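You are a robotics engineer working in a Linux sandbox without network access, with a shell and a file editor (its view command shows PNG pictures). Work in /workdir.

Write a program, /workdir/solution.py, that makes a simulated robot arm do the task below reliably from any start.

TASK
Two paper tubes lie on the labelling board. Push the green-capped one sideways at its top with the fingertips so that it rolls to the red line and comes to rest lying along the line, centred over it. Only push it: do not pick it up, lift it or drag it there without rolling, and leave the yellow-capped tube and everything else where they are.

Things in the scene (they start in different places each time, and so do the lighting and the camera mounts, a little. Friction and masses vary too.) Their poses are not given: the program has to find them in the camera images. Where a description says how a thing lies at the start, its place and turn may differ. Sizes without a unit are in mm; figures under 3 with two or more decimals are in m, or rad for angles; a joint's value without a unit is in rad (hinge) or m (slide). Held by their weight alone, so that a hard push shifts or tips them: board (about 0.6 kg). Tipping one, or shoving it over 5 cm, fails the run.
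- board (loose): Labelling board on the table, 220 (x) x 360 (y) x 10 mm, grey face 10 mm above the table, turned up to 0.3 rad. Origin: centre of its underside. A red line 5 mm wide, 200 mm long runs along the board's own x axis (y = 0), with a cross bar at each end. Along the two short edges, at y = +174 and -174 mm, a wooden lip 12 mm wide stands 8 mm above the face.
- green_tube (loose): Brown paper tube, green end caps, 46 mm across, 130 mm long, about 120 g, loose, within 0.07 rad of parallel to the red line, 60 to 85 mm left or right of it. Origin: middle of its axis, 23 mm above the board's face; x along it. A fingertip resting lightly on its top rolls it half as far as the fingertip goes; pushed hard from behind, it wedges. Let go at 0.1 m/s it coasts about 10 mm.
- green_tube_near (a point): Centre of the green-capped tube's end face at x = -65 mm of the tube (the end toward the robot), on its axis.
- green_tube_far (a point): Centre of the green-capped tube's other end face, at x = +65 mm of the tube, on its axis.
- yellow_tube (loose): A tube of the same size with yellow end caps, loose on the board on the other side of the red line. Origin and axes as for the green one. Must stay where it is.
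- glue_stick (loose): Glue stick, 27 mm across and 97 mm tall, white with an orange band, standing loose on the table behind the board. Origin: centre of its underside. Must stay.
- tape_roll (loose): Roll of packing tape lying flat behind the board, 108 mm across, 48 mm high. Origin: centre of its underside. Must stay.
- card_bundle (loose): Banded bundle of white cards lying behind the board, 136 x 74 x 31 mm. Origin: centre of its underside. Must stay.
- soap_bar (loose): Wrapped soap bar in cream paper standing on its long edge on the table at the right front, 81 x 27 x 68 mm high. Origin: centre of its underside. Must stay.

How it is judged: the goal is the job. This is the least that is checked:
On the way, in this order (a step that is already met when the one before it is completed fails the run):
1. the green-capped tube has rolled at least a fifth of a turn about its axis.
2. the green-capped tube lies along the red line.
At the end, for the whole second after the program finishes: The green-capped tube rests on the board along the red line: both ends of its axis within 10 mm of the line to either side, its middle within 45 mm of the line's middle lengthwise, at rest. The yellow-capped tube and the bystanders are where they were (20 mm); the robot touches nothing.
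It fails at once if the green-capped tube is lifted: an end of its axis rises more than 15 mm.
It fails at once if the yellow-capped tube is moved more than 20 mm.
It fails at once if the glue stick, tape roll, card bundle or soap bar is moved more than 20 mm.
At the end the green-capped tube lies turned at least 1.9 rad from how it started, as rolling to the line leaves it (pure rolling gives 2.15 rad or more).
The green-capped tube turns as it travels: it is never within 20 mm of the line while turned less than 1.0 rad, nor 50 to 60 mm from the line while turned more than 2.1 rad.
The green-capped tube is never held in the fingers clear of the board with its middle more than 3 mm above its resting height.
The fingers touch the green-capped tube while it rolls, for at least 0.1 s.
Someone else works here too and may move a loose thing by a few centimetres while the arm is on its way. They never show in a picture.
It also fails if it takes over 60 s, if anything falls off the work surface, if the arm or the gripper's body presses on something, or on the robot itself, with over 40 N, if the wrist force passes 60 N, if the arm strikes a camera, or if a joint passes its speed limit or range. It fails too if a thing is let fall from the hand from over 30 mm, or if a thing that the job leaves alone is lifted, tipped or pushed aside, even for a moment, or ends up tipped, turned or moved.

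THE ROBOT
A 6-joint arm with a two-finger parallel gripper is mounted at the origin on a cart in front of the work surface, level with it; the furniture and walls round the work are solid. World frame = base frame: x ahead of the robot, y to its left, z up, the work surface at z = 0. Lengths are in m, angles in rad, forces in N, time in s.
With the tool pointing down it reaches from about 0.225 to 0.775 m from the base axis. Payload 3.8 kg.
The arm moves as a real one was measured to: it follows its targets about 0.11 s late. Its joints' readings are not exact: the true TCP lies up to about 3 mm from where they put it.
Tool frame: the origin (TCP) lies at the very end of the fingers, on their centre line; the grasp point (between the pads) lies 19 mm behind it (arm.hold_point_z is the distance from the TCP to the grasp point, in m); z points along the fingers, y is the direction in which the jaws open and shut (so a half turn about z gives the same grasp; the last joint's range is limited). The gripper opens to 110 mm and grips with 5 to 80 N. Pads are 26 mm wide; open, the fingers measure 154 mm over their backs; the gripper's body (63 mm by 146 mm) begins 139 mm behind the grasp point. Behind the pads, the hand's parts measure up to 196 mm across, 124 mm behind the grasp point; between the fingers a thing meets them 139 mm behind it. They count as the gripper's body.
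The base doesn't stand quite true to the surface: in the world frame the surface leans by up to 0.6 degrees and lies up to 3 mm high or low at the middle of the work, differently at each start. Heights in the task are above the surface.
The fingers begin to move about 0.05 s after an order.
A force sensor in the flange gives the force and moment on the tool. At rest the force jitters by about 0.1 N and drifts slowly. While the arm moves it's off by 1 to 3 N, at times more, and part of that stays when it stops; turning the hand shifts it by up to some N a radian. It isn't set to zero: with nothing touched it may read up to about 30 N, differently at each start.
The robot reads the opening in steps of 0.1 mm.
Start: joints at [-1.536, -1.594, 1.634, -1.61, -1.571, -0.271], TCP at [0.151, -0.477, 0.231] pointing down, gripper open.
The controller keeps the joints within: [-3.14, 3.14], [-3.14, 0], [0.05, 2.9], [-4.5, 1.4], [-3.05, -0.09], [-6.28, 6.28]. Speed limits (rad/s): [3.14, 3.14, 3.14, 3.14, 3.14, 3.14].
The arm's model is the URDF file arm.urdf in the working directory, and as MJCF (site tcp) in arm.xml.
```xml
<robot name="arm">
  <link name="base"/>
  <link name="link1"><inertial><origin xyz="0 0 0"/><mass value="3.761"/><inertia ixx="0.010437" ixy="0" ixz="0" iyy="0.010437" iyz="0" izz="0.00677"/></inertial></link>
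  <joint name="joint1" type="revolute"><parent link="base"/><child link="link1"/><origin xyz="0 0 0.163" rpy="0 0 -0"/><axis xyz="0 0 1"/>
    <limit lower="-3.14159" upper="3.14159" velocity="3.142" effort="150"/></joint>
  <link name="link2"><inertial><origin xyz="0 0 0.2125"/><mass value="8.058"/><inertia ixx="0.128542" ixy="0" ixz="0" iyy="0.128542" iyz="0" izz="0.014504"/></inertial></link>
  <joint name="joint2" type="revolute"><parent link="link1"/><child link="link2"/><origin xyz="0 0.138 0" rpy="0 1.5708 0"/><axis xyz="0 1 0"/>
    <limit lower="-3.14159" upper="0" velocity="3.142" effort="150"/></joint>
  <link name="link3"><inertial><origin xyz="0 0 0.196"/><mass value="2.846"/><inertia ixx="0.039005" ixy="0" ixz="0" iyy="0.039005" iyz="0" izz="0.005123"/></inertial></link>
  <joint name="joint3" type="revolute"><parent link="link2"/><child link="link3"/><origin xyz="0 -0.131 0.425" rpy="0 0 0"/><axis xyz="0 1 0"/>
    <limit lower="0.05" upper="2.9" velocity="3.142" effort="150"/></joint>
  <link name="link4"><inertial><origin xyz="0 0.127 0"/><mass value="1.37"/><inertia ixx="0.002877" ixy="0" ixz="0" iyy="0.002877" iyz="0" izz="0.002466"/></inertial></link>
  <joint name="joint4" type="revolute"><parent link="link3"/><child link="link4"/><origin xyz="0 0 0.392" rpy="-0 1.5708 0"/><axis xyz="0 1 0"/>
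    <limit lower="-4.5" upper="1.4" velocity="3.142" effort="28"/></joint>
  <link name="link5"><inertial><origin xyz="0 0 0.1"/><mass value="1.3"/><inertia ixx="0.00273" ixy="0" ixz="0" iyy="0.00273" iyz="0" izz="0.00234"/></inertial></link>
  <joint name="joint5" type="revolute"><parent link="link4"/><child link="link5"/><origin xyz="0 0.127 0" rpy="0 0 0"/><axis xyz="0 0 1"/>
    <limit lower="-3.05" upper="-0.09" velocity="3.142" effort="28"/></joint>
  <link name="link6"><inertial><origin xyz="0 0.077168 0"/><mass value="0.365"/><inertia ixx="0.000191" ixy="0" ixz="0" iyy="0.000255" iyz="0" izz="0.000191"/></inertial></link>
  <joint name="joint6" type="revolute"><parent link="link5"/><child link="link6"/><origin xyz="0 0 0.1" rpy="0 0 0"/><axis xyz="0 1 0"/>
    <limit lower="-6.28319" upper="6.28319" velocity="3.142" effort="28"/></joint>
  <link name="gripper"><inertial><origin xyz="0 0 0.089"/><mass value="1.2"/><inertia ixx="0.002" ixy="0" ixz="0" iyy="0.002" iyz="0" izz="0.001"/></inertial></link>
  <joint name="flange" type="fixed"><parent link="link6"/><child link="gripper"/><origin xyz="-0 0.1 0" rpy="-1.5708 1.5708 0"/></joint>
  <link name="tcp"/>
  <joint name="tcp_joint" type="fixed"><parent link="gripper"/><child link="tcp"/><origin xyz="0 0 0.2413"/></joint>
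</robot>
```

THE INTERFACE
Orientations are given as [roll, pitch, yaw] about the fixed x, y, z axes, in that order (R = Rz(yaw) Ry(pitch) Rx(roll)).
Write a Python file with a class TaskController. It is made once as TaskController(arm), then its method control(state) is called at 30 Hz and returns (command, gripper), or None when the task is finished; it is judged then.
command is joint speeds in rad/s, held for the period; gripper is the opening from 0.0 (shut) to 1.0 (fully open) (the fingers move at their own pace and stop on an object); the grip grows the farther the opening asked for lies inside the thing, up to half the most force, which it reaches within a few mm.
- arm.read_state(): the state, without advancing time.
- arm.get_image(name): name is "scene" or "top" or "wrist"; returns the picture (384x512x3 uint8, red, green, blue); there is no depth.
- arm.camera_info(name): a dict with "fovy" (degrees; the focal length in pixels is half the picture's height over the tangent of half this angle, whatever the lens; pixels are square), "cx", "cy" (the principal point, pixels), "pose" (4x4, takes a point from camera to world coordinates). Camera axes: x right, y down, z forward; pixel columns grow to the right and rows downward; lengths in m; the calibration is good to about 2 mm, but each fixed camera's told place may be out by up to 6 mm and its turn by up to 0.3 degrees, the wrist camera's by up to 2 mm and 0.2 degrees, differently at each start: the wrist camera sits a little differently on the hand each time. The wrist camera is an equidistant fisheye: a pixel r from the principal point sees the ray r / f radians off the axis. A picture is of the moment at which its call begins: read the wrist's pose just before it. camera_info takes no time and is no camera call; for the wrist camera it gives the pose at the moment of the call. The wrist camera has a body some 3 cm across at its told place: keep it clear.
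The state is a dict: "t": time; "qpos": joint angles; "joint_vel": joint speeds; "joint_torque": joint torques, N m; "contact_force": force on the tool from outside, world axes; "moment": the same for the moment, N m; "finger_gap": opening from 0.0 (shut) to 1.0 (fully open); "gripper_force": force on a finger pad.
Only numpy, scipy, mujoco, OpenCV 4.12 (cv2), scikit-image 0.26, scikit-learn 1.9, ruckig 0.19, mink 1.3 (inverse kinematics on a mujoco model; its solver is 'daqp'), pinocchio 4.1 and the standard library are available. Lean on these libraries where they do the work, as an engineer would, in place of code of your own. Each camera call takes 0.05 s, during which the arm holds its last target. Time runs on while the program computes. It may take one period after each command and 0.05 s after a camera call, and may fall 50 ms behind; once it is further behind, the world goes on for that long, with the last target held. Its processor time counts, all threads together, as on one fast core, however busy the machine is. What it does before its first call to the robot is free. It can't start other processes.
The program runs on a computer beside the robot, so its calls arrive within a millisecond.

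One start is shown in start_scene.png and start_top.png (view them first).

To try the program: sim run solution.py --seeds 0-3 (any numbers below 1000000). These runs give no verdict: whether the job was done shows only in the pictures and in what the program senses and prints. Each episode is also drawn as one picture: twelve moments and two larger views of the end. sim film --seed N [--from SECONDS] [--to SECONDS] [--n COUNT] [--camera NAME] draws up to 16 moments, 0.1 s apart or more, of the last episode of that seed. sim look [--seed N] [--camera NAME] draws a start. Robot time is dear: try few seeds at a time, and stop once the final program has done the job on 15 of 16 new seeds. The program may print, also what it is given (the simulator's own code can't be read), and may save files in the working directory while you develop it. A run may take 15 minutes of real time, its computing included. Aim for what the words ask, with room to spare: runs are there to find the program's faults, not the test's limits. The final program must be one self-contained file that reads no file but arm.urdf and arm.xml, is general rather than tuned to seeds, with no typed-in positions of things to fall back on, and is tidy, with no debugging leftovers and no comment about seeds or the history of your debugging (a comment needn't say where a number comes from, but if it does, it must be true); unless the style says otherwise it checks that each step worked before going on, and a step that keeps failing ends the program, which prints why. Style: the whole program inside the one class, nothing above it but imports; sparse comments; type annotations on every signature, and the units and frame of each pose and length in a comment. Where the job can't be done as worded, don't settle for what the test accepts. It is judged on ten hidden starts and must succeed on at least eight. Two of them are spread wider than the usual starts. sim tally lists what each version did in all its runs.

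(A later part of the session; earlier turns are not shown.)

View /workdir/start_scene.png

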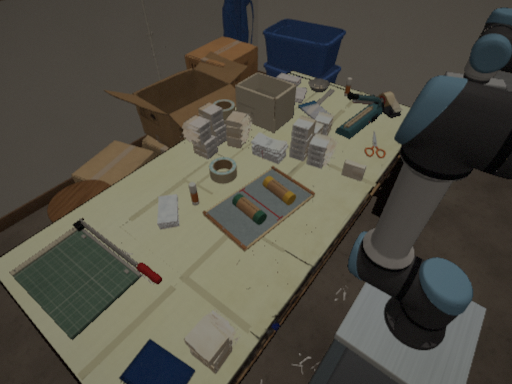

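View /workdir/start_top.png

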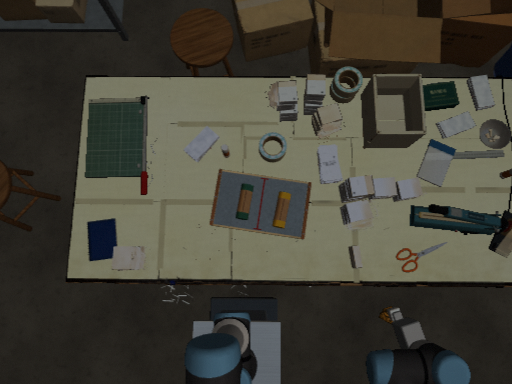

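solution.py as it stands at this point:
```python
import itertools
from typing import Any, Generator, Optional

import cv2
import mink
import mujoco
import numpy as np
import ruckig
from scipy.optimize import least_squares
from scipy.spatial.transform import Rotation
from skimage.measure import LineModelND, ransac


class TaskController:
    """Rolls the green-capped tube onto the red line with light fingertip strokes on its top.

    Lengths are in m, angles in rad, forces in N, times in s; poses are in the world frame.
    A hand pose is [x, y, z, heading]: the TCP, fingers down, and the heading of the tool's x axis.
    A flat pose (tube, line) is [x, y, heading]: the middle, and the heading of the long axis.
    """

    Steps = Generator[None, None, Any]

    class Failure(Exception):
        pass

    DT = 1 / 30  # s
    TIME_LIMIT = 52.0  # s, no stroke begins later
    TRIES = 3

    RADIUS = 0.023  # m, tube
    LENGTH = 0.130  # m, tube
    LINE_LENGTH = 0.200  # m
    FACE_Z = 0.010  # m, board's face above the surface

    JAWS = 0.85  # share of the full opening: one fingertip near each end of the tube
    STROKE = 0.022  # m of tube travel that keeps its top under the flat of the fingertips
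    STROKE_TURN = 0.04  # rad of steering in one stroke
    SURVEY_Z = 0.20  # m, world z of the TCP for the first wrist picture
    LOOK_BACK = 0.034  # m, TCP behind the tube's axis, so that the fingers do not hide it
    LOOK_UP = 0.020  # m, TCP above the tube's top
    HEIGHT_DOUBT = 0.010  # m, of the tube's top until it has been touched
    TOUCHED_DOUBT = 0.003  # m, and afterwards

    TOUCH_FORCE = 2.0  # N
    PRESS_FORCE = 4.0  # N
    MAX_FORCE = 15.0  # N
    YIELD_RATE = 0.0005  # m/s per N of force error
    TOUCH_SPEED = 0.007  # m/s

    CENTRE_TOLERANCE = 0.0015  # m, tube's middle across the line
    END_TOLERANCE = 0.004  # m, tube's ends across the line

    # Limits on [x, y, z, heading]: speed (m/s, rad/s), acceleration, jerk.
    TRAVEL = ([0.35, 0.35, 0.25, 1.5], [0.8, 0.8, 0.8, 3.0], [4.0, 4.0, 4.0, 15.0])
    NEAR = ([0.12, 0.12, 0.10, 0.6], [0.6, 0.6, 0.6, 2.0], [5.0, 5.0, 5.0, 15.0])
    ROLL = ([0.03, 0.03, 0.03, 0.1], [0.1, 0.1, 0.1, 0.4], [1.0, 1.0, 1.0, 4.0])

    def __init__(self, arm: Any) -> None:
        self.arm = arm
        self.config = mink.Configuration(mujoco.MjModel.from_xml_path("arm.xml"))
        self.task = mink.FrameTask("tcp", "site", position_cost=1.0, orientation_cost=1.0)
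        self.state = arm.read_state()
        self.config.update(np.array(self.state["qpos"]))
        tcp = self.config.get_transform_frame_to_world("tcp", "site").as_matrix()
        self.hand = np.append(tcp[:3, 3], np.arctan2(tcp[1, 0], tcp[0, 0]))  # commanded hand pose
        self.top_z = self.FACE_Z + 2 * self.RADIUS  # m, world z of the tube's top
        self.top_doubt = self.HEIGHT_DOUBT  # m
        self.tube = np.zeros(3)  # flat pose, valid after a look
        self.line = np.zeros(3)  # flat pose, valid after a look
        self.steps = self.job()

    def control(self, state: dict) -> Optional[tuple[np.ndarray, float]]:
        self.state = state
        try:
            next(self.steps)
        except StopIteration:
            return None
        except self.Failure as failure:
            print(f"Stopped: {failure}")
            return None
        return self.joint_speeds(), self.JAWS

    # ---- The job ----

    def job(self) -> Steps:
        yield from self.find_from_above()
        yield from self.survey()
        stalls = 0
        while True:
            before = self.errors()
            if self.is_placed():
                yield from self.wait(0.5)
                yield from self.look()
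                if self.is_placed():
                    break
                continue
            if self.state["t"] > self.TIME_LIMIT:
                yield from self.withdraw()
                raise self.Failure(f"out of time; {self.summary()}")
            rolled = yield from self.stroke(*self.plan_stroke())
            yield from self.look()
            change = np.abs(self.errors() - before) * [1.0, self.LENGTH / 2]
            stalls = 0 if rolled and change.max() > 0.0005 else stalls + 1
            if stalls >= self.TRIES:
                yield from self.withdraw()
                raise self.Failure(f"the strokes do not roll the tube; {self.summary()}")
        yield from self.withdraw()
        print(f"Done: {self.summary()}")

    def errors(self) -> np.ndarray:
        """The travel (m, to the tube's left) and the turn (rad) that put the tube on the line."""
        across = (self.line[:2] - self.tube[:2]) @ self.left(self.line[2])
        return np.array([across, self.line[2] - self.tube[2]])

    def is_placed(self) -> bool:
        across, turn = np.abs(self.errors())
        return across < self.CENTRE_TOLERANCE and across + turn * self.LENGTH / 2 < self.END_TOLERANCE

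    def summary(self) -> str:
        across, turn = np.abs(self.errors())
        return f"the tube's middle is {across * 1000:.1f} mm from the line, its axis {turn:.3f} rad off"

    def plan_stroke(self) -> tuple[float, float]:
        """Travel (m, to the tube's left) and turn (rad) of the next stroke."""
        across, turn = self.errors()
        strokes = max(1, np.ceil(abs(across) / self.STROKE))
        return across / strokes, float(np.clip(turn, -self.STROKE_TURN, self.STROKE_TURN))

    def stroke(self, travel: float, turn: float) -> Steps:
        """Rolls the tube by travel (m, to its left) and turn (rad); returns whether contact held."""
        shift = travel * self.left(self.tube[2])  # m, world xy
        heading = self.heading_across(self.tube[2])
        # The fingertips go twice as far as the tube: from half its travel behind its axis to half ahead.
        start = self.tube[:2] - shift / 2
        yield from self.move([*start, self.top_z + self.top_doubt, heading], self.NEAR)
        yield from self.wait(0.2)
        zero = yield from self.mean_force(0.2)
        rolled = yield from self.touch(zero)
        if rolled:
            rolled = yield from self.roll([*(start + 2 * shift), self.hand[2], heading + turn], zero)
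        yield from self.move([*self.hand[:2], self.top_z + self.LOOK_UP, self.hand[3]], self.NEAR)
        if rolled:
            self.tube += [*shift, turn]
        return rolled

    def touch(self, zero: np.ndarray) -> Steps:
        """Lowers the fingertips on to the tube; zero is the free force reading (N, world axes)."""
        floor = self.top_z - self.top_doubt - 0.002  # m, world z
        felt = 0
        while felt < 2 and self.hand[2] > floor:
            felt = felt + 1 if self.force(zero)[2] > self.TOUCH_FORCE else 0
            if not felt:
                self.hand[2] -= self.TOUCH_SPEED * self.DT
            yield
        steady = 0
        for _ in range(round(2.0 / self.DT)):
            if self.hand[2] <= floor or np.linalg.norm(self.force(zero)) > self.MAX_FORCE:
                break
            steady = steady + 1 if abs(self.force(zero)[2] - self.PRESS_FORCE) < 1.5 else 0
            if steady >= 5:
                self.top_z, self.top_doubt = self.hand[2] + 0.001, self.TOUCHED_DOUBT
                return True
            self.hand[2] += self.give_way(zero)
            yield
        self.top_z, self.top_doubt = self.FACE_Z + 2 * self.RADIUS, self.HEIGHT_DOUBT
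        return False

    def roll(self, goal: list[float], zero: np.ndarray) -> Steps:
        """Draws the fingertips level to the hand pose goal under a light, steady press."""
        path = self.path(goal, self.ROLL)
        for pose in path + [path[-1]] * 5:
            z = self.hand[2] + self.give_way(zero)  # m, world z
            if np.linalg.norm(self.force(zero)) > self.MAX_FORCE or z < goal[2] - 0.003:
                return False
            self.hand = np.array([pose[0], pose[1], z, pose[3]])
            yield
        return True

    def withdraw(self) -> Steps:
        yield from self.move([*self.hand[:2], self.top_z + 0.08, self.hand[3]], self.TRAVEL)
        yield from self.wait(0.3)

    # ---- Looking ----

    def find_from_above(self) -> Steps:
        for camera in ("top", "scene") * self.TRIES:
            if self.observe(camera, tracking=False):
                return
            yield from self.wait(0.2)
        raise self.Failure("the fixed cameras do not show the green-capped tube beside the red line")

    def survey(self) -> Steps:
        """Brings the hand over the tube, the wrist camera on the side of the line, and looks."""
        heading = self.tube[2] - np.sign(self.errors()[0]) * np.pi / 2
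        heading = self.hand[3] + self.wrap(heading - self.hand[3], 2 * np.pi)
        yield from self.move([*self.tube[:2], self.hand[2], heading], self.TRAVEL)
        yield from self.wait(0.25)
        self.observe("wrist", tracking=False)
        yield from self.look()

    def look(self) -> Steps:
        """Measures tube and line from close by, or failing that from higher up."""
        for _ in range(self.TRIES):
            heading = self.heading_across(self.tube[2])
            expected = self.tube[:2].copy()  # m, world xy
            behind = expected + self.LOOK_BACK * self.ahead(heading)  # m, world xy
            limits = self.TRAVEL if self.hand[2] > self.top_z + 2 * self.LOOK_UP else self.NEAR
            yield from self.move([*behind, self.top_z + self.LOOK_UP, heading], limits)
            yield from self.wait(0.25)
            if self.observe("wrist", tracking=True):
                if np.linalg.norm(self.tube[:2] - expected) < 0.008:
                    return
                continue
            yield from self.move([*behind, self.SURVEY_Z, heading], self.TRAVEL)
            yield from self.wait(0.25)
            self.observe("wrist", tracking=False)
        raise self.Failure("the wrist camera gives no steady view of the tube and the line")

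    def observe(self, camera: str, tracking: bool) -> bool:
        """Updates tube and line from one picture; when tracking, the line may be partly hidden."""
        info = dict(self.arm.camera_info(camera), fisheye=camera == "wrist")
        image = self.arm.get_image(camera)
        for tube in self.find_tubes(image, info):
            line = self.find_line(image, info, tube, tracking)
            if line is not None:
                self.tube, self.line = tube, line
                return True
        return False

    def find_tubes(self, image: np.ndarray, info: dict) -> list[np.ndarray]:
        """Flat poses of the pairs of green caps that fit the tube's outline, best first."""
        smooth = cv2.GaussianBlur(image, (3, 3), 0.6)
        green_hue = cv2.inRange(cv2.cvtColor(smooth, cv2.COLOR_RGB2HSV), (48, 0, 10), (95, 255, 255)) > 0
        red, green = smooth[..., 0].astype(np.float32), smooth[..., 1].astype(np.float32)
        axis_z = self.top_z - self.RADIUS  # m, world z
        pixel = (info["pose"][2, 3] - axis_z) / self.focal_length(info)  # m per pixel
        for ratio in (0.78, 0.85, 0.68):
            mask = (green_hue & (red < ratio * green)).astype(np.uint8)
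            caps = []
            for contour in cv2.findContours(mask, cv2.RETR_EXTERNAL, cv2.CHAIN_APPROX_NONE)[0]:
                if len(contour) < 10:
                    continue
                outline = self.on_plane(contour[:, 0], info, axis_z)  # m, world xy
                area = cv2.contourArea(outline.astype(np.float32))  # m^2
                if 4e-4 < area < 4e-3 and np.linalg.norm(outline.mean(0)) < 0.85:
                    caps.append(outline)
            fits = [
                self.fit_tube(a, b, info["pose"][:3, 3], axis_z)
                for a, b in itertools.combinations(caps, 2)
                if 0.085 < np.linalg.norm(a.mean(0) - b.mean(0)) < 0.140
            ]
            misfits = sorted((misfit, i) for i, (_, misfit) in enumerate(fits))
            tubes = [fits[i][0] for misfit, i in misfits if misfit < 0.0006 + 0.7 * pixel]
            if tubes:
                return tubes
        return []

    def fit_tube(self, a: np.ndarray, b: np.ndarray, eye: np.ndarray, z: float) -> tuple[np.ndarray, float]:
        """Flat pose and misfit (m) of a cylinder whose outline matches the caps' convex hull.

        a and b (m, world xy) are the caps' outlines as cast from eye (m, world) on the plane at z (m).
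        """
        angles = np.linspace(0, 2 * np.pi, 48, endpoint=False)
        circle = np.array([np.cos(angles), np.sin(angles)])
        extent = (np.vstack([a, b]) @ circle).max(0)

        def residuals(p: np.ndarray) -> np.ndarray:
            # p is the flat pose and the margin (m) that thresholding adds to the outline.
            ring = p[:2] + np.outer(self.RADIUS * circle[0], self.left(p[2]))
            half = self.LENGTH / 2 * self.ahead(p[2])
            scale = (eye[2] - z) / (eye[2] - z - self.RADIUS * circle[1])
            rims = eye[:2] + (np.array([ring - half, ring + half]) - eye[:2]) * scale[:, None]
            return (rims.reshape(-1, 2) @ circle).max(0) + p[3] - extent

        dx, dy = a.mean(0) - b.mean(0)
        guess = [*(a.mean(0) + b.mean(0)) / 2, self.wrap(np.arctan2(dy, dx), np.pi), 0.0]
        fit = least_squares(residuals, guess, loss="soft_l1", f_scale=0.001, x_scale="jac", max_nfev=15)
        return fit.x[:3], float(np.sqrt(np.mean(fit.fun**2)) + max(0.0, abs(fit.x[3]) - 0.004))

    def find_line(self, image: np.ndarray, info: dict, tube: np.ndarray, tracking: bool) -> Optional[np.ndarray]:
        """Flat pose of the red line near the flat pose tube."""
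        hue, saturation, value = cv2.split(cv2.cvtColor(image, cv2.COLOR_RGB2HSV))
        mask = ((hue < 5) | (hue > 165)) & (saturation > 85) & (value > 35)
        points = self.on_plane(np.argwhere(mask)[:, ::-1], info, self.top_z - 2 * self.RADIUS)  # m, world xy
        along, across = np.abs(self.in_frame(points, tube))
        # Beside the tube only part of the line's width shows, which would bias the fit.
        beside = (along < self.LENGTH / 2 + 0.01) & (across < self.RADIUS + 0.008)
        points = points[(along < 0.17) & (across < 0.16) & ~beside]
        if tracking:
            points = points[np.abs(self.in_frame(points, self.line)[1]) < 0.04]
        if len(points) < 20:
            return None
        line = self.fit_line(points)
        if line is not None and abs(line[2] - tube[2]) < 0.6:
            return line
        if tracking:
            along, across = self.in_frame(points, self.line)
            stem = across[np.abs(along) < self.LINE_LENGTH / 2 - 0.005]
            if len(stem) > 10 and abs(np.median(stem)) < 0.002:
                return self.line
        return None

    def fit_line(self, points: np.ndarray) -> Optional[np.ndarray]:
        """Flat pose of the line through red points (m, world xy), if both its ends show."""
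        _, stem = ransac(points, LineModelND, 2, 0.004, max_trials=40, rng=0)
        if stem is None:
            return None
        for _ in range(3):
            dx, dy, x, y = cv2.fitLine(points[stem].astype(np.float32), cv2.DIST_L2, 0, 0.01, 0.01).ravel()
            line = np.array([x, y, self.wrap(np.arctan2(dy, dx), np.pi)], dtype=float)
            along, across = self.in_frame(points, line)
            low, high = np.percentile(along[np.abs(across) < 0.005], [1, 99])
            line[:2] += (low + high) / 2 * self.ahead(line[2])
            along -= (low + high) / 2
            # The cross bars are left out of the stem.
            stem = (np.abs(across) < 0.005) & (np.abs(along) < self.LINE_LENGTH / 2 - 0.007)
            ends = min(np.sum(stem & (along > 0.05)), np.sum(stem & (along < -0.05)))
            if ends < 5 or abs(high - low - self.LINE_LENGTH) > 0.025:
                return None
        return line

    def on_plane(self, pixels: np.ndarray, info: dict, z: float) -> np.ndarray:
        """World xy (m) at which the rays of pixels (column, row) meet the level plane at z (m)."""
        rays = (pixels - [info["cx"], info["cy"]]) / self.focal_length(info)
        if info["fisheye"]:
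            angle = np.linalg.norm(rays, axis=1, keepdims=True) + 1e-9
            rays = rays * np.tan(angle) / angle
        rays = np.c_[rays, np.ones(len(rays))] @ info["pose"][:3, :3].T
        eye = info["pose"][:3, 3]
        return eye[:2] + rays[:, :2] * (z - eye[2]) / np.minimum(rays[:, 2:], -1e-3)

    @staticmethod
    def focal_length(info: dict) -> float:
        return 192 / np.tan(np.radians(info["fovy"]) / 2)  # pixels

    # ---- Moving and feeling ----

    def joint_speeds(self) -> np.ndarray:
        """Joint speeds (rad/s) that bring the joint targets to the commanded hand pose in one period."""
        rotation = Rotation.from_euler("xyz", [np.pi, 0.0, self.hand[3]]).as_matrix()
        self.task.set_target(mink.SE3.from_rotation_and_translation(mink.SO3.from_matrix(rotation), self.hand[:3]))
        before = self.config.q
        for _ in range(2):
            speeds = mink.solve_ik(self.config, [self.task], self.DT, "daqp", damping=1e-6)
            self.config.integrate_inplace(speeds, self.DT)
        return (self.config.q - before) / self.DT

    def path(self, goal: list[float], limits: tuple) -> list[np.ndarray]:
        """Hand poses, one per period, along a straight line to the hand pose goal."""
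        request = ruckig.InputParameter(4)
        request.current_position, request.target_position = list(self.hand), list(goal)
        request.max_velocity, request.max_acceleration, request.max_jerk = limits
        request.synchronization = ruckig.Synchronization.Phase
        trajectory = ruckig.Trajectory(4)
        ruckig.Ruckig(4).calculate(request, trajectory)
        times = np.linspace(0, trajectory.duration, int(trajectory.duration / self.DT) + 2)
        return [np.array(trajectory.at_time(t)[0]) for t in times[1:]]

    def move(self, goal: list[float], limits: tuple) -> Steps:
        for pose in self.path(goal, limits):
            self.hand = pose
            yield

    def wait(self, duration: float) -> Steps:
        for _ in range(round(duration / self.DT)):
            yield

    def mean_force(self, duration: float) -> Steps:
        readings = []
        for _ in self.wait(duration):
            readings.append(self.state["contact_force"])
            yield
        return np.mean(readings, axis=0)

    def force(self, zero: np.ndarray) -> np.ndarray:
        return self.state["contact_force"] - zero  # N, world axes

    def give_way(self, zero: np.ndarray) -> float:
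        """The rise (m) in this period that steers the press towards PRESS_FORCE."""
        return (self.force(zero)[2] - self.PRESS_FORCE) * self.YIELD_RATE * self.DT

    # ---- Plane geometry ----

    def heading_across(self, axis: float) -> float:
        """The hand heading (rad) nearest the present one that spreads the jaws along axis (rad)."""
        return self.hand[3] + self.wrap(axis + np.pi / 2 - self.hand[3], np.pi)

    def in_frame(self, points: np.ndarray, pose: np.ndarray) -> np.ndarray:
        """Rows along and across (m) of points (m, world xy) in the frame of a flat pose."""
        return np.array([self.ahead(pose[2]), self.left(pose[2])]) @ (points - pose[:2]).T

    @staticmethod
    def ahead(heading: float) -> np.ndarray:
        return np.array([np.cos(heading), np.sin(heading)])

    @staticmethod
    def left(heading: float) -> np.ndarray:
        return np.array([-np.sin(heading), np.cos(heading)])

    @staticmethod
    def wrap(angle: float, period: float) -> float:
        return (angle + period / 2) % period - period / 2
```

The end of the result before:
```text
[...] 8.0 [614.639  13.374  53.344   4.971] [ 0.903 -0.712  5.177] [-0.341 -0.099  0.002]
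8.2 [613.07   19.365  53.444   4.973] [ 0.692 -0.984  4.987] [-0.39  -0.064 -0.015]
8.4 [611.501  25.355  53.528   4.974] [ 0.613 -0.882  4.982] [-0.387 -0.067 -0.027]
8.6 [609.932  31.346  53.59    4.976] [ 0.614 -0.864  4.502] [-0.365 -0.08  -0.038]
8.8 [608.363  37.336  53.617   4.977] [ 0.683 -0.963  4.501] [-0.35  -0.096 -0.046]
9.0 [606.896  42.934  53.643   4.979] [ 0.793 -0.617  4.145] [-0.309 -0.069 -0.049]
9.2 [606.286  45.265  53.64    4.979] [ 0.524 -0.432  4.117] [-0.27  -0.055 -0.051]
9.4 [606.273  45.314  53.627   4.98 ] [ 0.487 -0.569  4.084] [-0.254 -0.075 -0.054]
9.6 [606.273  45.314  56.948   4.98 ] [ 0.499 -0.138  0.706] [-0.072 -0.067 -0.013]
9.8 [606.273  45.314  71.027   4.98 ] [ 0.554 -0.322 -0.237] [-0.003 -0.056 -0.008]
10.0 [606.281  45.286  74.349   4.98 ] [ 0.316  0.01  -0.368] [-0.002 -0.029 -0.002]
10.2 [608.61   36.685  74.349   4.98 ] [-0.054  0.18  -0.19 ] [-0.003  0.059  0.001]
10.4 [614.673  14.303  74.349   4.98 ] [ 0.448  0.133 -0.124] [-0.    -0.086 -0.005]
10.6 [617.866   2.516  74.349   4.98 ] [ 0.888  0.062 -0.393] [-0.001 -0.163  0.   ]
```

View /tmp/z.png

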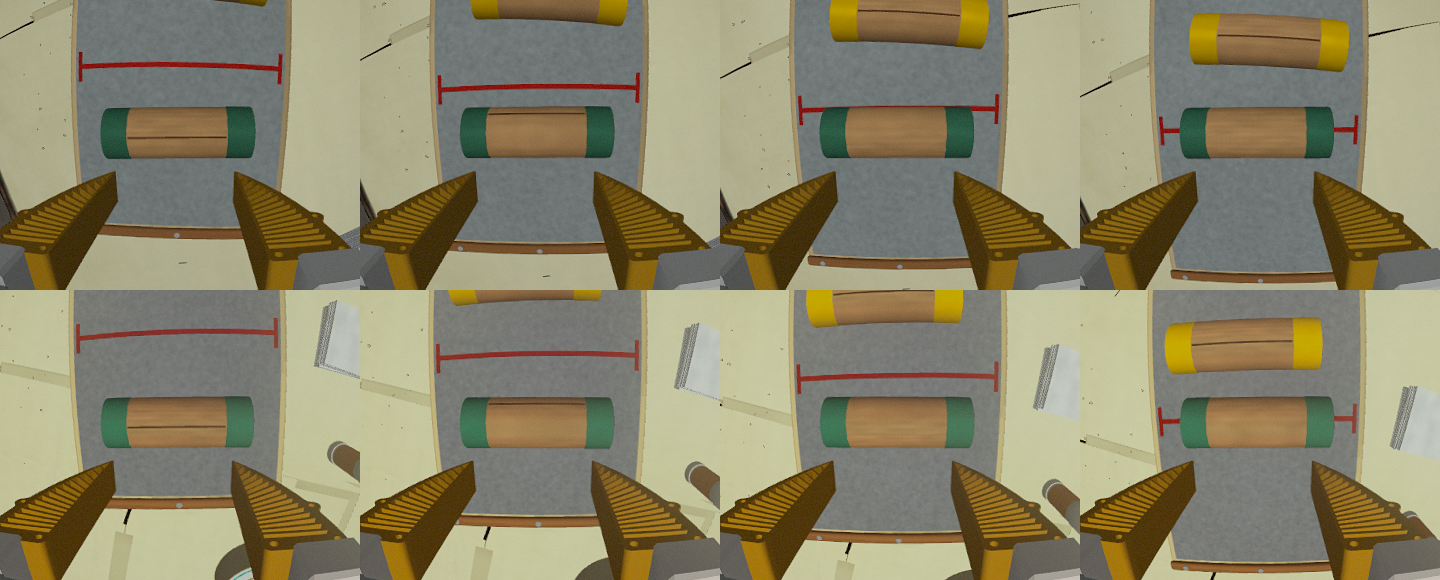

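```bash
cd /workdir; python - <<'E'
import pickle,glob,cv2,numpy as np
np.set_printoptions(linewidth=220)
log,pics=pickle.load(open(sorted(glob.glob('dev/run_*.pkl'))[1],'rb'))
im=pics[2][2]; h=cv2.cvtColor(im,cv2.COLOR_RGB2HSV)
for u in (150,325): print(h[76:90,u].T)
for u in (175,300): print(im[142:202:3,u].T)
E
sed -i 's/TIME_LIMIT = 52.0/TIME_LIMIT = 50.0/' solution.py
```

```text
[[ 40  25  20  30  36  40  47  70   9   5   5   3   4   4]
 [  7  13   6  13  10  13  19   6  36 197 202 178 187 151]
 [116 118 120 122 123 119 119 124 122 140 135 139 138 137]]
[[ 42  48  53  13   4   4   3   3   3  64  50  30  45  43]
 [ 10  10   8  19 147 178 167 163 145  14   6   4  13  14]
 [123 124 125 122 139 136 139 138 135 125 122 116 120 125]]
[[119 121  30  42  49  59  59  63  62  63  62  64  63  65  64  64  63  59  52 121]
 [120 121  52  75  85  95 103 106 111 115 117 120 121 121 119 118 108 108  96 124]
 [118 119  39  55  60  69  74  79  78  84  85  87  87  86  84  88  77  78  70 118]]
[[116 125  56  61  61  68  73  72  68  71  73  71  71  72  69  73  65  68  54 125]
 [116 126  76  85  92 105 111 110 112 117 121 118 119 120 119 115 109 104  87 127]
 [116 125  61  68  71  80  81  82  78  85  90  88  88  88  87  84  80  76  64 123]]
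```

```bash
cd /workdir; rm dev/run_*; cat solution.py dev/tail.py > dev/logged.py; sim run dev/logged.py --seeds 2-6
```

```text
seed 2: ran (28.57 s)
  peaks (forces smoothed over 0.04 s; joint_speed as a share of its limit): {'wrist_N': 5.81, 'joint_speed': 0.26}
  printed:
    0.0 top True tube [ 0.577  -0.0525 -0.2929] line [ 0.6022  0.011  -0.2485] new  err [0.0678 0.0445] len -8.8
    2.7 wrist True tube [ 0.5703 -0.0581 -0.3033] line [ 0.5957  0.0056 -0.2472] new  err [0.0679 0.0561] len -9.0
    4.2 wrist True tube [ 0.5704 -0.0585 -0.2992] line [ 0.5957  0.0055 -0.2473] new  err [0.0683 0.0519] len -8.9
       roll True top 0.0544 touchpk 3.8 Fz 3.3..4.9 Fxy 1.3 dz 0.0
    10.3 wrist True tube [ 0.5756 -0.0424 -0.2654] line [ 0.5957  0.0055 -0.2473] new  err [0.0514 0.0181] len -7.8
       roll True top 0.0544 touchpk 3.7 Fz 3.5..5.1 Fxy 1.4 dz 0.1
    15.3 wrist True tube [ 0.5803 -0.026  -0.25  ] line [ 0.5958  0.0054 -0.2478] new  err [0.0342 0.0022] len -7.3
       roll True top 0.0541 touchpk 3.9 Fz 3.6..5.1 Fxy 1.5 dz 0.3
    20.2 wrist True tube [ 0.5845 -0.0092 -0.2499] line [ 0.5958  0.0053 -0.2487] new  err [0.0167 0.0012] len -7.4
       roll True top 0.0546 touchpk 3.8 Fz 3.6..5.0 Fxy 1.5 dz 0.3
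    25.1 wrist True tube [ 0.5889  0.0074 -0.2513] line [ 0.5956  0.0053 -0.2491] new  err [-0.0003  0.0022] len -7.1
    26.1 wrist True tube [ 0.5889  0.0074 -0.2506] line [ 0.5956  0.0052 -0.2468] new  err [-0.0005  0.0038] len -7.1
    Done: the tube's middle is 0.5 mm from the line, its axis 0.004 rad off
seed 3: ran (30.3 s)
  peaks (forces smoothed over 0.04 s; joint_speed as a share of its limit): {'wrist_N': 5.35, 'joint_speed': 0.32}
  printed:
    0.0 top True tube [ 0.6216 -0.1913  0.0039] line [ 0.6085 -0.1102  0.0533] new  err [0.0817 0.0494] len 8.7
    2.9 wrist True tube [ 0.6185 -0.1885  0.0058] line [ 0.6055 -0.1073  0.0485] new  err [0.0817 0.0427] len 9.0
    4.4 wrist True tube [ 0.6193 -0.1886  0.0074] line [ 0.6064 -0.1075  0.0497] new  err [0.0817 0.0422] len 8.9
       roll True top 0.0521 touchpk 4.3 Fz 3.5..4.9 Fxy 1.4 dz 0.1
    11.2 wrist True tube [ 0.6192 -0.1685  0.042 ] line [ 0.6065 -0.1072  0.049 ] new  err [0.0619 0.0071] len 9.6
       roll True top 0.0518 touchpk 4.1 Fz 3.5..5.4 Fxy 1.7 dz 0.3
    16.4 wrist True tube [ 0.6183 -0.1476  0.048 ] line [ 0.6059 -0.1073  0.0482] new  err [0.0408 0.0002] len 10.4
       roll True top 0.0521 touchpk 3.8 Fz 3.5..5.1 Fxy 1.8 dz 0.1
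    21.6 wrist True tube [ 0.6173 -0.1271  0.0479] line [ 0.6058 -0.1075  0.0501] new  err [0.0201 0.0023] len 10.5
       roll True top 0.0519 touchpk 4.3 Fz 3.7..5.2 Fxy 1.4 dz 0.3
    26.8 wrist True tube [ 0.6165 -0.1062  0.0473] line [ 0.6061 -0.1078  0.0471] new  err [-0.0011 -0.0002] len 10.5
    27.9 wrist True tube [ 0.6164 -0.1062  0.0448] line [ 0.6061 -0.1079  0.0442] new  err [-0.0013 -0.0005] len 10.4
    Done: the tube's middle is 1.3 mm from the line, its axis 0.001 rad off
seed 4: ran (28.3 s)
  peaks (forces smoothed over 0.04 s; joint_speed as a share of its limit): {'wrist_N': 4.6, 'joint_speed': 0.27}
  printed:
    0.0 top True tube [ 0.5597 -0.1184 -0.2886] line [ 0.5632 -0.0455 -0.257 ] new  err [0.0714 0.0316] len 15.2
    2.7 wrist True tube [ 0.5613 -0.1241 -0.288 ] line [ 0.5651 -0.051  -0.2524] new  err [0.0717 0.0356] len 14.6
    4.2 wrist True tube [ 0.5617 -0.1241 -0.2907] line [ 0.5647 -0.0506 -0.252 ] new  err [0.0719 0.0387] len 15.4
       roll True top 0.0583 touchpk 3.8 Fz 3.3..4.5 Fxy 1.4 dz -0.1
    9.8 wrist True tube [ 0.5675 -0.1063 -0.2582] line [ 0.5651 -0.0509 -0.252 ] new  err [0.0531 0.0062] len 16.1
       roll True top 0.0581 touchpk 4.0 Fz 3.5..4.8 Fxy 1.1 dz 0.0
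    14.8 wrist True tube [ 0.5721 -0.0891 -0.2592] line [ 0.565  -0.0509 -0.25  ] new  err [0.0353 0.0092] len 16.3
       roll True top 0.0581 touchpk 3.7 Fz 3.2..4.6 Fxy 1.6 dz -0.0
    19.8 wrist True tube [ 0.5767 -0.072  -0.2573] line [ 0.5653 -0.0511 -0.2511] new  err [0.0175 0.0062] len 16.2
       roll True top 0.0579 touchpk 4.6 Fz 3.4..4.8 Fxy 1.4 dz 0.1
    24.8 wrist True tube [ 0.5813 -0.0549 -0.2559] line [ 0.5652 -0.0509 -0.2479] new  err [-0.0001  0.0081] len 16.6
    25.9 wrist True tube [ 0.5813 -0.0547 -0.2564] line [ 0.5652 -0.051  -0.2511] new  err [-0.0004  0.0053] len 16.6
    Done: the tube's middle is 0.4 mm from the line, its axis 0.005 rad off
seed 5: ran (28.57 s)
  peaks (forces smoothed over 0.04 s; joint_speed as a share of its limit): {'wrist_N': 4.77, 'joint_speed': 0.45}
  printed:
    0.0 top True tube [ 0.5179  0.0515 -0.1827] line [ 0.5255 -0.0201 -0.1324] new  err [-0.07    0.0504] len -17.0
    2.5 wrist True tube [ 0.5149  0.0488 -0.1853] line [ 0.5234 -0.0223 -0.1318] new  err [-0.0694  0.0535] len -17.8
    3.9 wrist True tube [ 0.5153  0.0484 -0.1883] line [ 0.5234 -0.0224 -0.1315] new  err [-0.0691  0.0568] len -17.3
       roll True top 0.0549 touchpk 4.8 Fz 3.1..4.9 Fxy 1.5 dz -0.1
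    10.1 wrist True tube [ 0.5122  0.0312 -0.1493] line [ 0.5237 -0.0226 -0.13  ] new  err [-0.0518  0.0193] len -18.4
       roll True top 0.0549 touchpk 4.2 Fz 2.7..4.4 Fxy 1.4 dz -0.3
    15.1 wrist True tube [ 0.5099  0.0137 -0.1294] line [ 0.5235 -0.0226 -0.1315] new  err [-0.0341 -0.0022] len -18.3
       roll True top 0.0547 touchpk 4.7 Fz 2.9..4.7 Fxy 1.5 dz -0.1
    20.1 wrist True tube [ 0.5076 -0.0034 -0.131 ] line [ 0.5235 -0.0226 -0.1315] kept err [-0.017  -0.0005] len -18.3
       roll True top 0.0545 touchpk 4.4 Fz 3.2..4.8 Fxy 1.2 dz -0.0
    25.1 wrist True tube [ 0.5055 -0.0205 -0.1298] line [ 0.5235 -0.0226 -0.1315] kept err [ 0.0003 -0.0017] len -18.1
    26.1 wrist True tube [ 0.5055 -0.0205 -0.1318] line [ 0.5235 -0.0226 -0.1315] kept err [0.0003 0.0003] len -18.1
    Done: the tube's middle is 0.3 mm from the line, its axis 0.000 rad off
seed 6: ran (28.5 s)
  peaks (forces smoothed over 0.04 s; joint_speed as a share of its limit): {'wrist_N': 5.17, 'joint_speed': 0.43}
  printed:
    0.0 top True tube [ 0.5412  0.0641 -0.0884] line [ 0.5152 -0.0099 -0.0698] new  err [-0.0757  0.0186] len 20.8
    2.5 wrist True tube [ 0.5407  0.0654 -0.0994] line [ 0.5148 -0.0094 -0.0769] new  err [-0.0766  0.0225] len 20.1
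    4.0 wrist True tube [ 0.5413  0.0648 -0.0978] line [ 0.5157 -0.0105 -0.0752] new  err [-0.077   0.0226] len 19.9
       roll True top 0.0579 touchpk 3.7 Fz 3.4..5.3 Fxy 1.4 dz 0.2
    9.8 wrist True tube [ 0.5395  0.0449 -0.0792] line [ 0.5149 -0.0101 -0.0761] new  err [-0.0566  0.0031] len 20.4
       roll True top 0.0578 touchpk 3.6 Fz 3.4..5.3 Fxy 1.4 dz 0.1
    15.0 wrist True tube [ 0.5379  0.0257 -0.0793] line [ 0.5153 -0.0097 -0.0763] new  err [-0.0371  0.003 ] len 19.8
       roll True top 0.0578 touchpk 3.9 Fz 3.8..4.9 Fxy 1.5 dz 0.3
    20.1 wrist True tube [ 0.5364  0.0067 -0.0766] line [ 0.5153 -0.0097 -0.0763] kept err [-0.018   0.0003] len 19.8
       roll True top 0.0581 touchpk 3.6 Fz 3.4..4.8 Fxy 1.7 dz 0.1
    25.1 wrist True tube [ 0.535  -0.0117 -0.0776] line [ 0.5153 -0.0097 -0.0763] kept err [0.0005 0.0013] len 19.8
    26.1 wrist True tube [ 0.5349 -0.0118 -0.0796] line [ 0.5153 -0.0097 -0.0763] kept err [0.0006 0.0033] len 19.7
    Done: the tube's middle is 0.6 mm from the line, its axis 0.003 rad off
seed 2 drawn, picture: /workdir/pics/film_10_2.png
seed 3 drawn, picture: /workdir/pics/film_10_3.png
seed 4 drawn, picture: /workdir/pics/film_10_4.png
seed 5 drawn, picture: /workdir/pics/film_10_5.png
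seed 6 drawn, picture: /workdir/pics/film_10_6.png
5 run
```

```bash
cd /workdir; python - <<'E'
s=open('solution.py').read()
s=s.replace('''        self.top_z = self.FACE_Z + 2 * self.RADIUS  # m, world z of the tube's top
        self.top_doubt = self.HEIGHT_DOUBT  # m
''','''        self.forget_height()
''')
s=s.replace('''        self.top_z, self.top_doubt = self.FACE_Z + 2 * self.RADIUS, self.HEIGHT_DOUBT
        return False
''','''        return False

    def forget_height(self) -> None:
        self.top_z = self.FACE_Z + 2 * self.RADIUS  # m, world z of the tube's top
        self.top_doubt = self.HEIGHT_DOUBT  # m
''')
s=s.replace('''        yield from self.move([*self.hand[:2], self.top_z + self.LOOK_UP, self.hand[3]], self.NEAR)
        if rolled:
            self.tube += [*shift, turn]
        return rolled
''','''        if rolled:
            self.tube += [*shift, turn]
        else:
            self.forget_height()
        yield from self.move([*self.hand[:2], self.top_z + self.LOOK_UP, self.hand[3]], self.NEAR)
        return rolled
''')
s=s.replace('''            if self.observe("wrist", tracking=True):
                if np.linalg.norm(self.tube[:2] - expected) < 0.008:
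                    return
                continue
            yield from self.move([*behind, self.SURVEY_Z, heading], self.TRAVEL)
            yield from self.wait(0.25)
            self.observe("wrist", tracking=False)
''','''            seen = self.observe("wrist", tracking=True)
            if seen and np.linalg.norm(self.tube[:2] - expected) < 0.008:
                return
            # Something has moved, so the last touch may have missed the tube's top.
            self.forget_height()
            if not seen:
                yield from self.move([*behind, self.SURVEY_Z, heading], self.TRAVEL)
                yield from self.wait(0.25)
                self.observe("wrist", tracking=False)
''')
s=s.replace("TCP for the first wrist picture","TCP for a wide wrist picture")
s=s.replace("TOUCH_SPEED = 0.007  # m/s","TOUCH_SPEED = 0.007  # m/s, downward")
open('solution.py','w').write(s)
E
cat > dev/inject.py <<'E'

Logged=TaskController
class TaskController(Logged):
    n=0; looks=0
    def look(s):
        s.looks+=1
        if s.looks==1:
            d=np.array([.03,.045,.15]); s.tube=s.tube+d; s.line=s.line+d; print('INJECT board moved')
        yield from super().look()
    def stroke(s,travel,turn):
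        s.n+=1
        if s.n==1: s.tube[:2]-=np.sign(travel)*.021*s.left(s.tube[2]); print('INJECT tube 21 mm ahead')
        if s.n==2: s.tube[:2]+=np.sign(travel)*.025*s.left(s.tube[2]); print('INJECT tube 25 mm behind')
        if s.n>2 and abs(s.errors()[0])<.022 and not hasattr(s,'o'): s.o=1; travel+=np.sign(travel)*.004; print('INJECT overshoot')
        return (yield from super().stroke(travel,turn))
E
cat solution.py dev/tail.py dev/inject.py > dev/faults.py; sim run dev/faults.py --seeds 7-8
```

```text
seed 7: ran (46.68 s)
  peaks (forces smoothed over 0.04 s; joint_speed as a share of its limit): {'wrist_N': 6.13, 'joint_speed': 0.28}
  printed:
    0.0 top True tube [ 0.5778 -0.0823 -0.1192] line [ 0.5765 -0.0083 -0.1627] new  err [ 0.0728 -0.0435] len 13.3
    2.9 wrist True tube [ 0.5747 -0.0849 -0.1265] line [ 0.5751 -0.0103 -0.1644] new  err [ 0.0736 -0.0379] len 11.7
    INJECT board moved
    4.3 wrist False tube [ 0.6047 -0.0399  0.0235] line [ 0.6051  0.0347 -0.0144] kept err [ 0.0745 -0.0379] len 0.6
    5.7 wrist True tube [ 0.575  -0.0854 -0.1238] line [ 0.5752 -0.0106 -0.1641] new  err [ 0.0738 -0.0403] len 12.0
    7.0 wrist True tube [ 0.5748 -0.0848 -0.1255] line [ 0.5752 -0.0098 -0.1644] new  err [ 0.0741 -0.0389] len 11.8
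    INJECT tube 21 mm ahead
       NO TOUCH [ 0.571  -0.1148  0.0438  4.5869] [ 0.0805 -0.0227  0.7293]
    12.5 wrist True tube [ 0.575  -0.082  -0.1247] line [ 0.5752 -0.0097 -0.1642] new  err [ 0.0714 -0.0395] len 11.6
    13.4 wrist True tube [ 0.5751 -0.0823 -0.1262] line [ 0.5755 -0.0099 -0.1636] new  err [ 0.0715 -0.0374] len 11.4
    INJECT tube 25 mm behind
       roll True top 0.0549 touchpk 4.0 Fz -0.9..4.1 Fxy 1.4 dz -2.5
    19.8 wrist False tube [ 0.5805 -0.0397 -0.1636] line [ 0.5755 -0.0099 -0.1636] kept err [0.0286 0.    ] len 9.8
    21.2 wrist True tube [ 0.5764 -0.07   -0.1302] line [ 0.5751 -0.0102 -0.1613] new  err [ 0.0588 -0.0311] len 11.0
    22.5 wrist True tube [ 0.5766 -0.0699 -0.1264] line [ 0.5756 -0.01   -0.1637] new  err [ 0.0589 -0.0374] len 10.7
       roll True top 0.0560 touchpk 4.0 Fz 3.5..4.9 Fxy 1.3 dz 0.2
    28.7 wrist True tube [ 0.5793 -0.0502 -0.1619] line [ 0.5753 -0.0101 -0.1641] new  err [ 0.0389 -0.0022] len 10.5
       roll True top 0.0560 touchpk 3.9 Fz 3.7..5.3 Fxy 1.6 dz 0.4
    33.8 wrist True tube [ 0.5825 -0.0309 -0.1619] line [ 0.5751 -0.0102 -0.1633] new  err [ 0.0192 -0.0014] len 10.7
    INJECT overshoot
       roll True top 0.0558 touchpk 3.9 Fz 3.5..6.3 Fxy 1.9 dz 0.7
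    39.2 wrist True tube [ 0.5864 -0.0075 -0.1613] line [ 0.575  -0.0106 -0.1651] new  err [-0.0049 -0.0038] len 10.8
       roll True top 0.0565 touchpk 4.4 Fz 3.5..4.6 Fxy 1.6 dz 0.1
    43.2 wrist True tube [ 0.5857 -0.0123 -0.1631] line [ 0.5751 -0.0103 -0.164 ] new  err [ 0.0003 -0.0009] len 10.8
    44.2 wrist True tube [ 0.5857 -0.0122 -0.1614] line [ 0.5751 -0.0101 -0.1635] new  err [ 0.0004 -0.0021] len 10.8
    Done: the tube's middle is 0.4 mm from the line, its axis 0.002 rad off
seed 8: ran (46.95 s)
  peaks (forces smoothed over 0.04 s; joint_speed as a share of its limit): {'wrist_N': 5.31, 'joint_speed': 0.38}
  printed:
    0.0 top True tube [0.5099 0.1995 0.1506] line [0.507  0.1272 0.1742] new  err [-0.0707  0.0236] len 15.4
    2.9 wrist True tube [0.5093 0.2018 0.1469] line [0.5058 0.1303 0.1681] new  err [-0.0699  0.0212] len 15.5
    INJECT board moved
    4.4 wrist False tube [0.5393 0.2468 0.2969] line [0.5358 0.1753 0.3181] kept err [-0.0668  0.0212] len 25.7
    5.7 wrist True tube [0.5091 0.2012 0.1551] line [0.5063 0.13   0.1716] new  err [-0.0697  0.0165] len 15.0
    7.1 wrist True tube [0.5101 0.2013 0.1536] line [0.5068 0.1299 0.1709] new  err [-0.0698  0.0173] len 15.4
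    INJECT tube 21 mm ahead
       NO TOUCH [0.5056 0.2307 0.0438 1.7244] [-0.0723 -0.4287  0.4602]
    12.6 wrist True tube [0.5104 0.1994 0.1551] line [0.507  0.13   0.1711] new  err [-0.0679  0.016 ] len 15.2
    13.4 wrist True tube [0.5104 0.1995 0.1535] line [0.507  0.1299 0.1708] new  err [-0.0679  0.0173] len 15.2
    INJECT tube 25 mm behind
       roll True top 0.0539 touchpk 3.2 Fz -0.6..3.6 Fxy 1.1 dz -2.5
    19.9 wrist False tube [0.5169 0.158  0.1708] line [0.507  0.1299 0.1708] kept err [-0.026  0.   ] len 14.5
    21.3 wrist True tube [0.5117 0.1874 0.1515] line [0.5061 0.13   0.1693] new  err [-0.0556  0.0178] len 15.2
    22.6 wrist True tube [0.5123 0.1872 0.152 ] line [0.5065 0.1299 0.171 ] new  err [-0.0555  0.0189] len 15.4
       roll True top 0.0548 touchpk 3.7 Fz 3.2..4.6 Fxy 0.9 dz 0.0
    28.9 wrist True tube [0.5154 0.1687 0.1696] line [0.5065 0.1301 0.1694] new  err [-0.0366 -0.0002] len 15.4
       roll True top 0.0544 touchpk 4.5 Fz 3.7..5.1 Fxy 1.1 dz 0.4
    34.0 wrist True tube [0.5186 0.1505 0.1702] line [0.5069 0.1299 0.1643] new  err [-0.0185 -0.006 ] len 14.9
    INJECT overshoot
       roll True top 0.0546 touchpk 3.2 Fz 3.0..5.5 Fxy 1.5 dz 0.2
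    39.4 wrist True tube [0.5225 0.128  0.1689] line [0.5069 0.1299 0.1643] kept err [ 0.0044 -0.0046] len 15.0
       roll True top 0.0548 touchpk 4.4 Fz 3.7..4.4 Fxy 1.8 dz -0.0
    43.5 wrist True tube [0.5217 0.1326 0.1685] line [0.5069 0.1299 0.1643] kept err [-0.0003 -0.0043] len 15.0
    44.5 wrist True tube [0.5217 0.1324 0.17  ] line [0.5069 0.1299 0.1643] kept err [-0.0001 -0.0058] len 15.0
    Done: the tube's middle is 0.1 mm from the line, its axis 0.006 rad off
seed 7 drawn, picture: /workdir/pics/film_12_7.png
seed 8 drawn, picture: /workdir/pics/film_12_8.png
2 run
```

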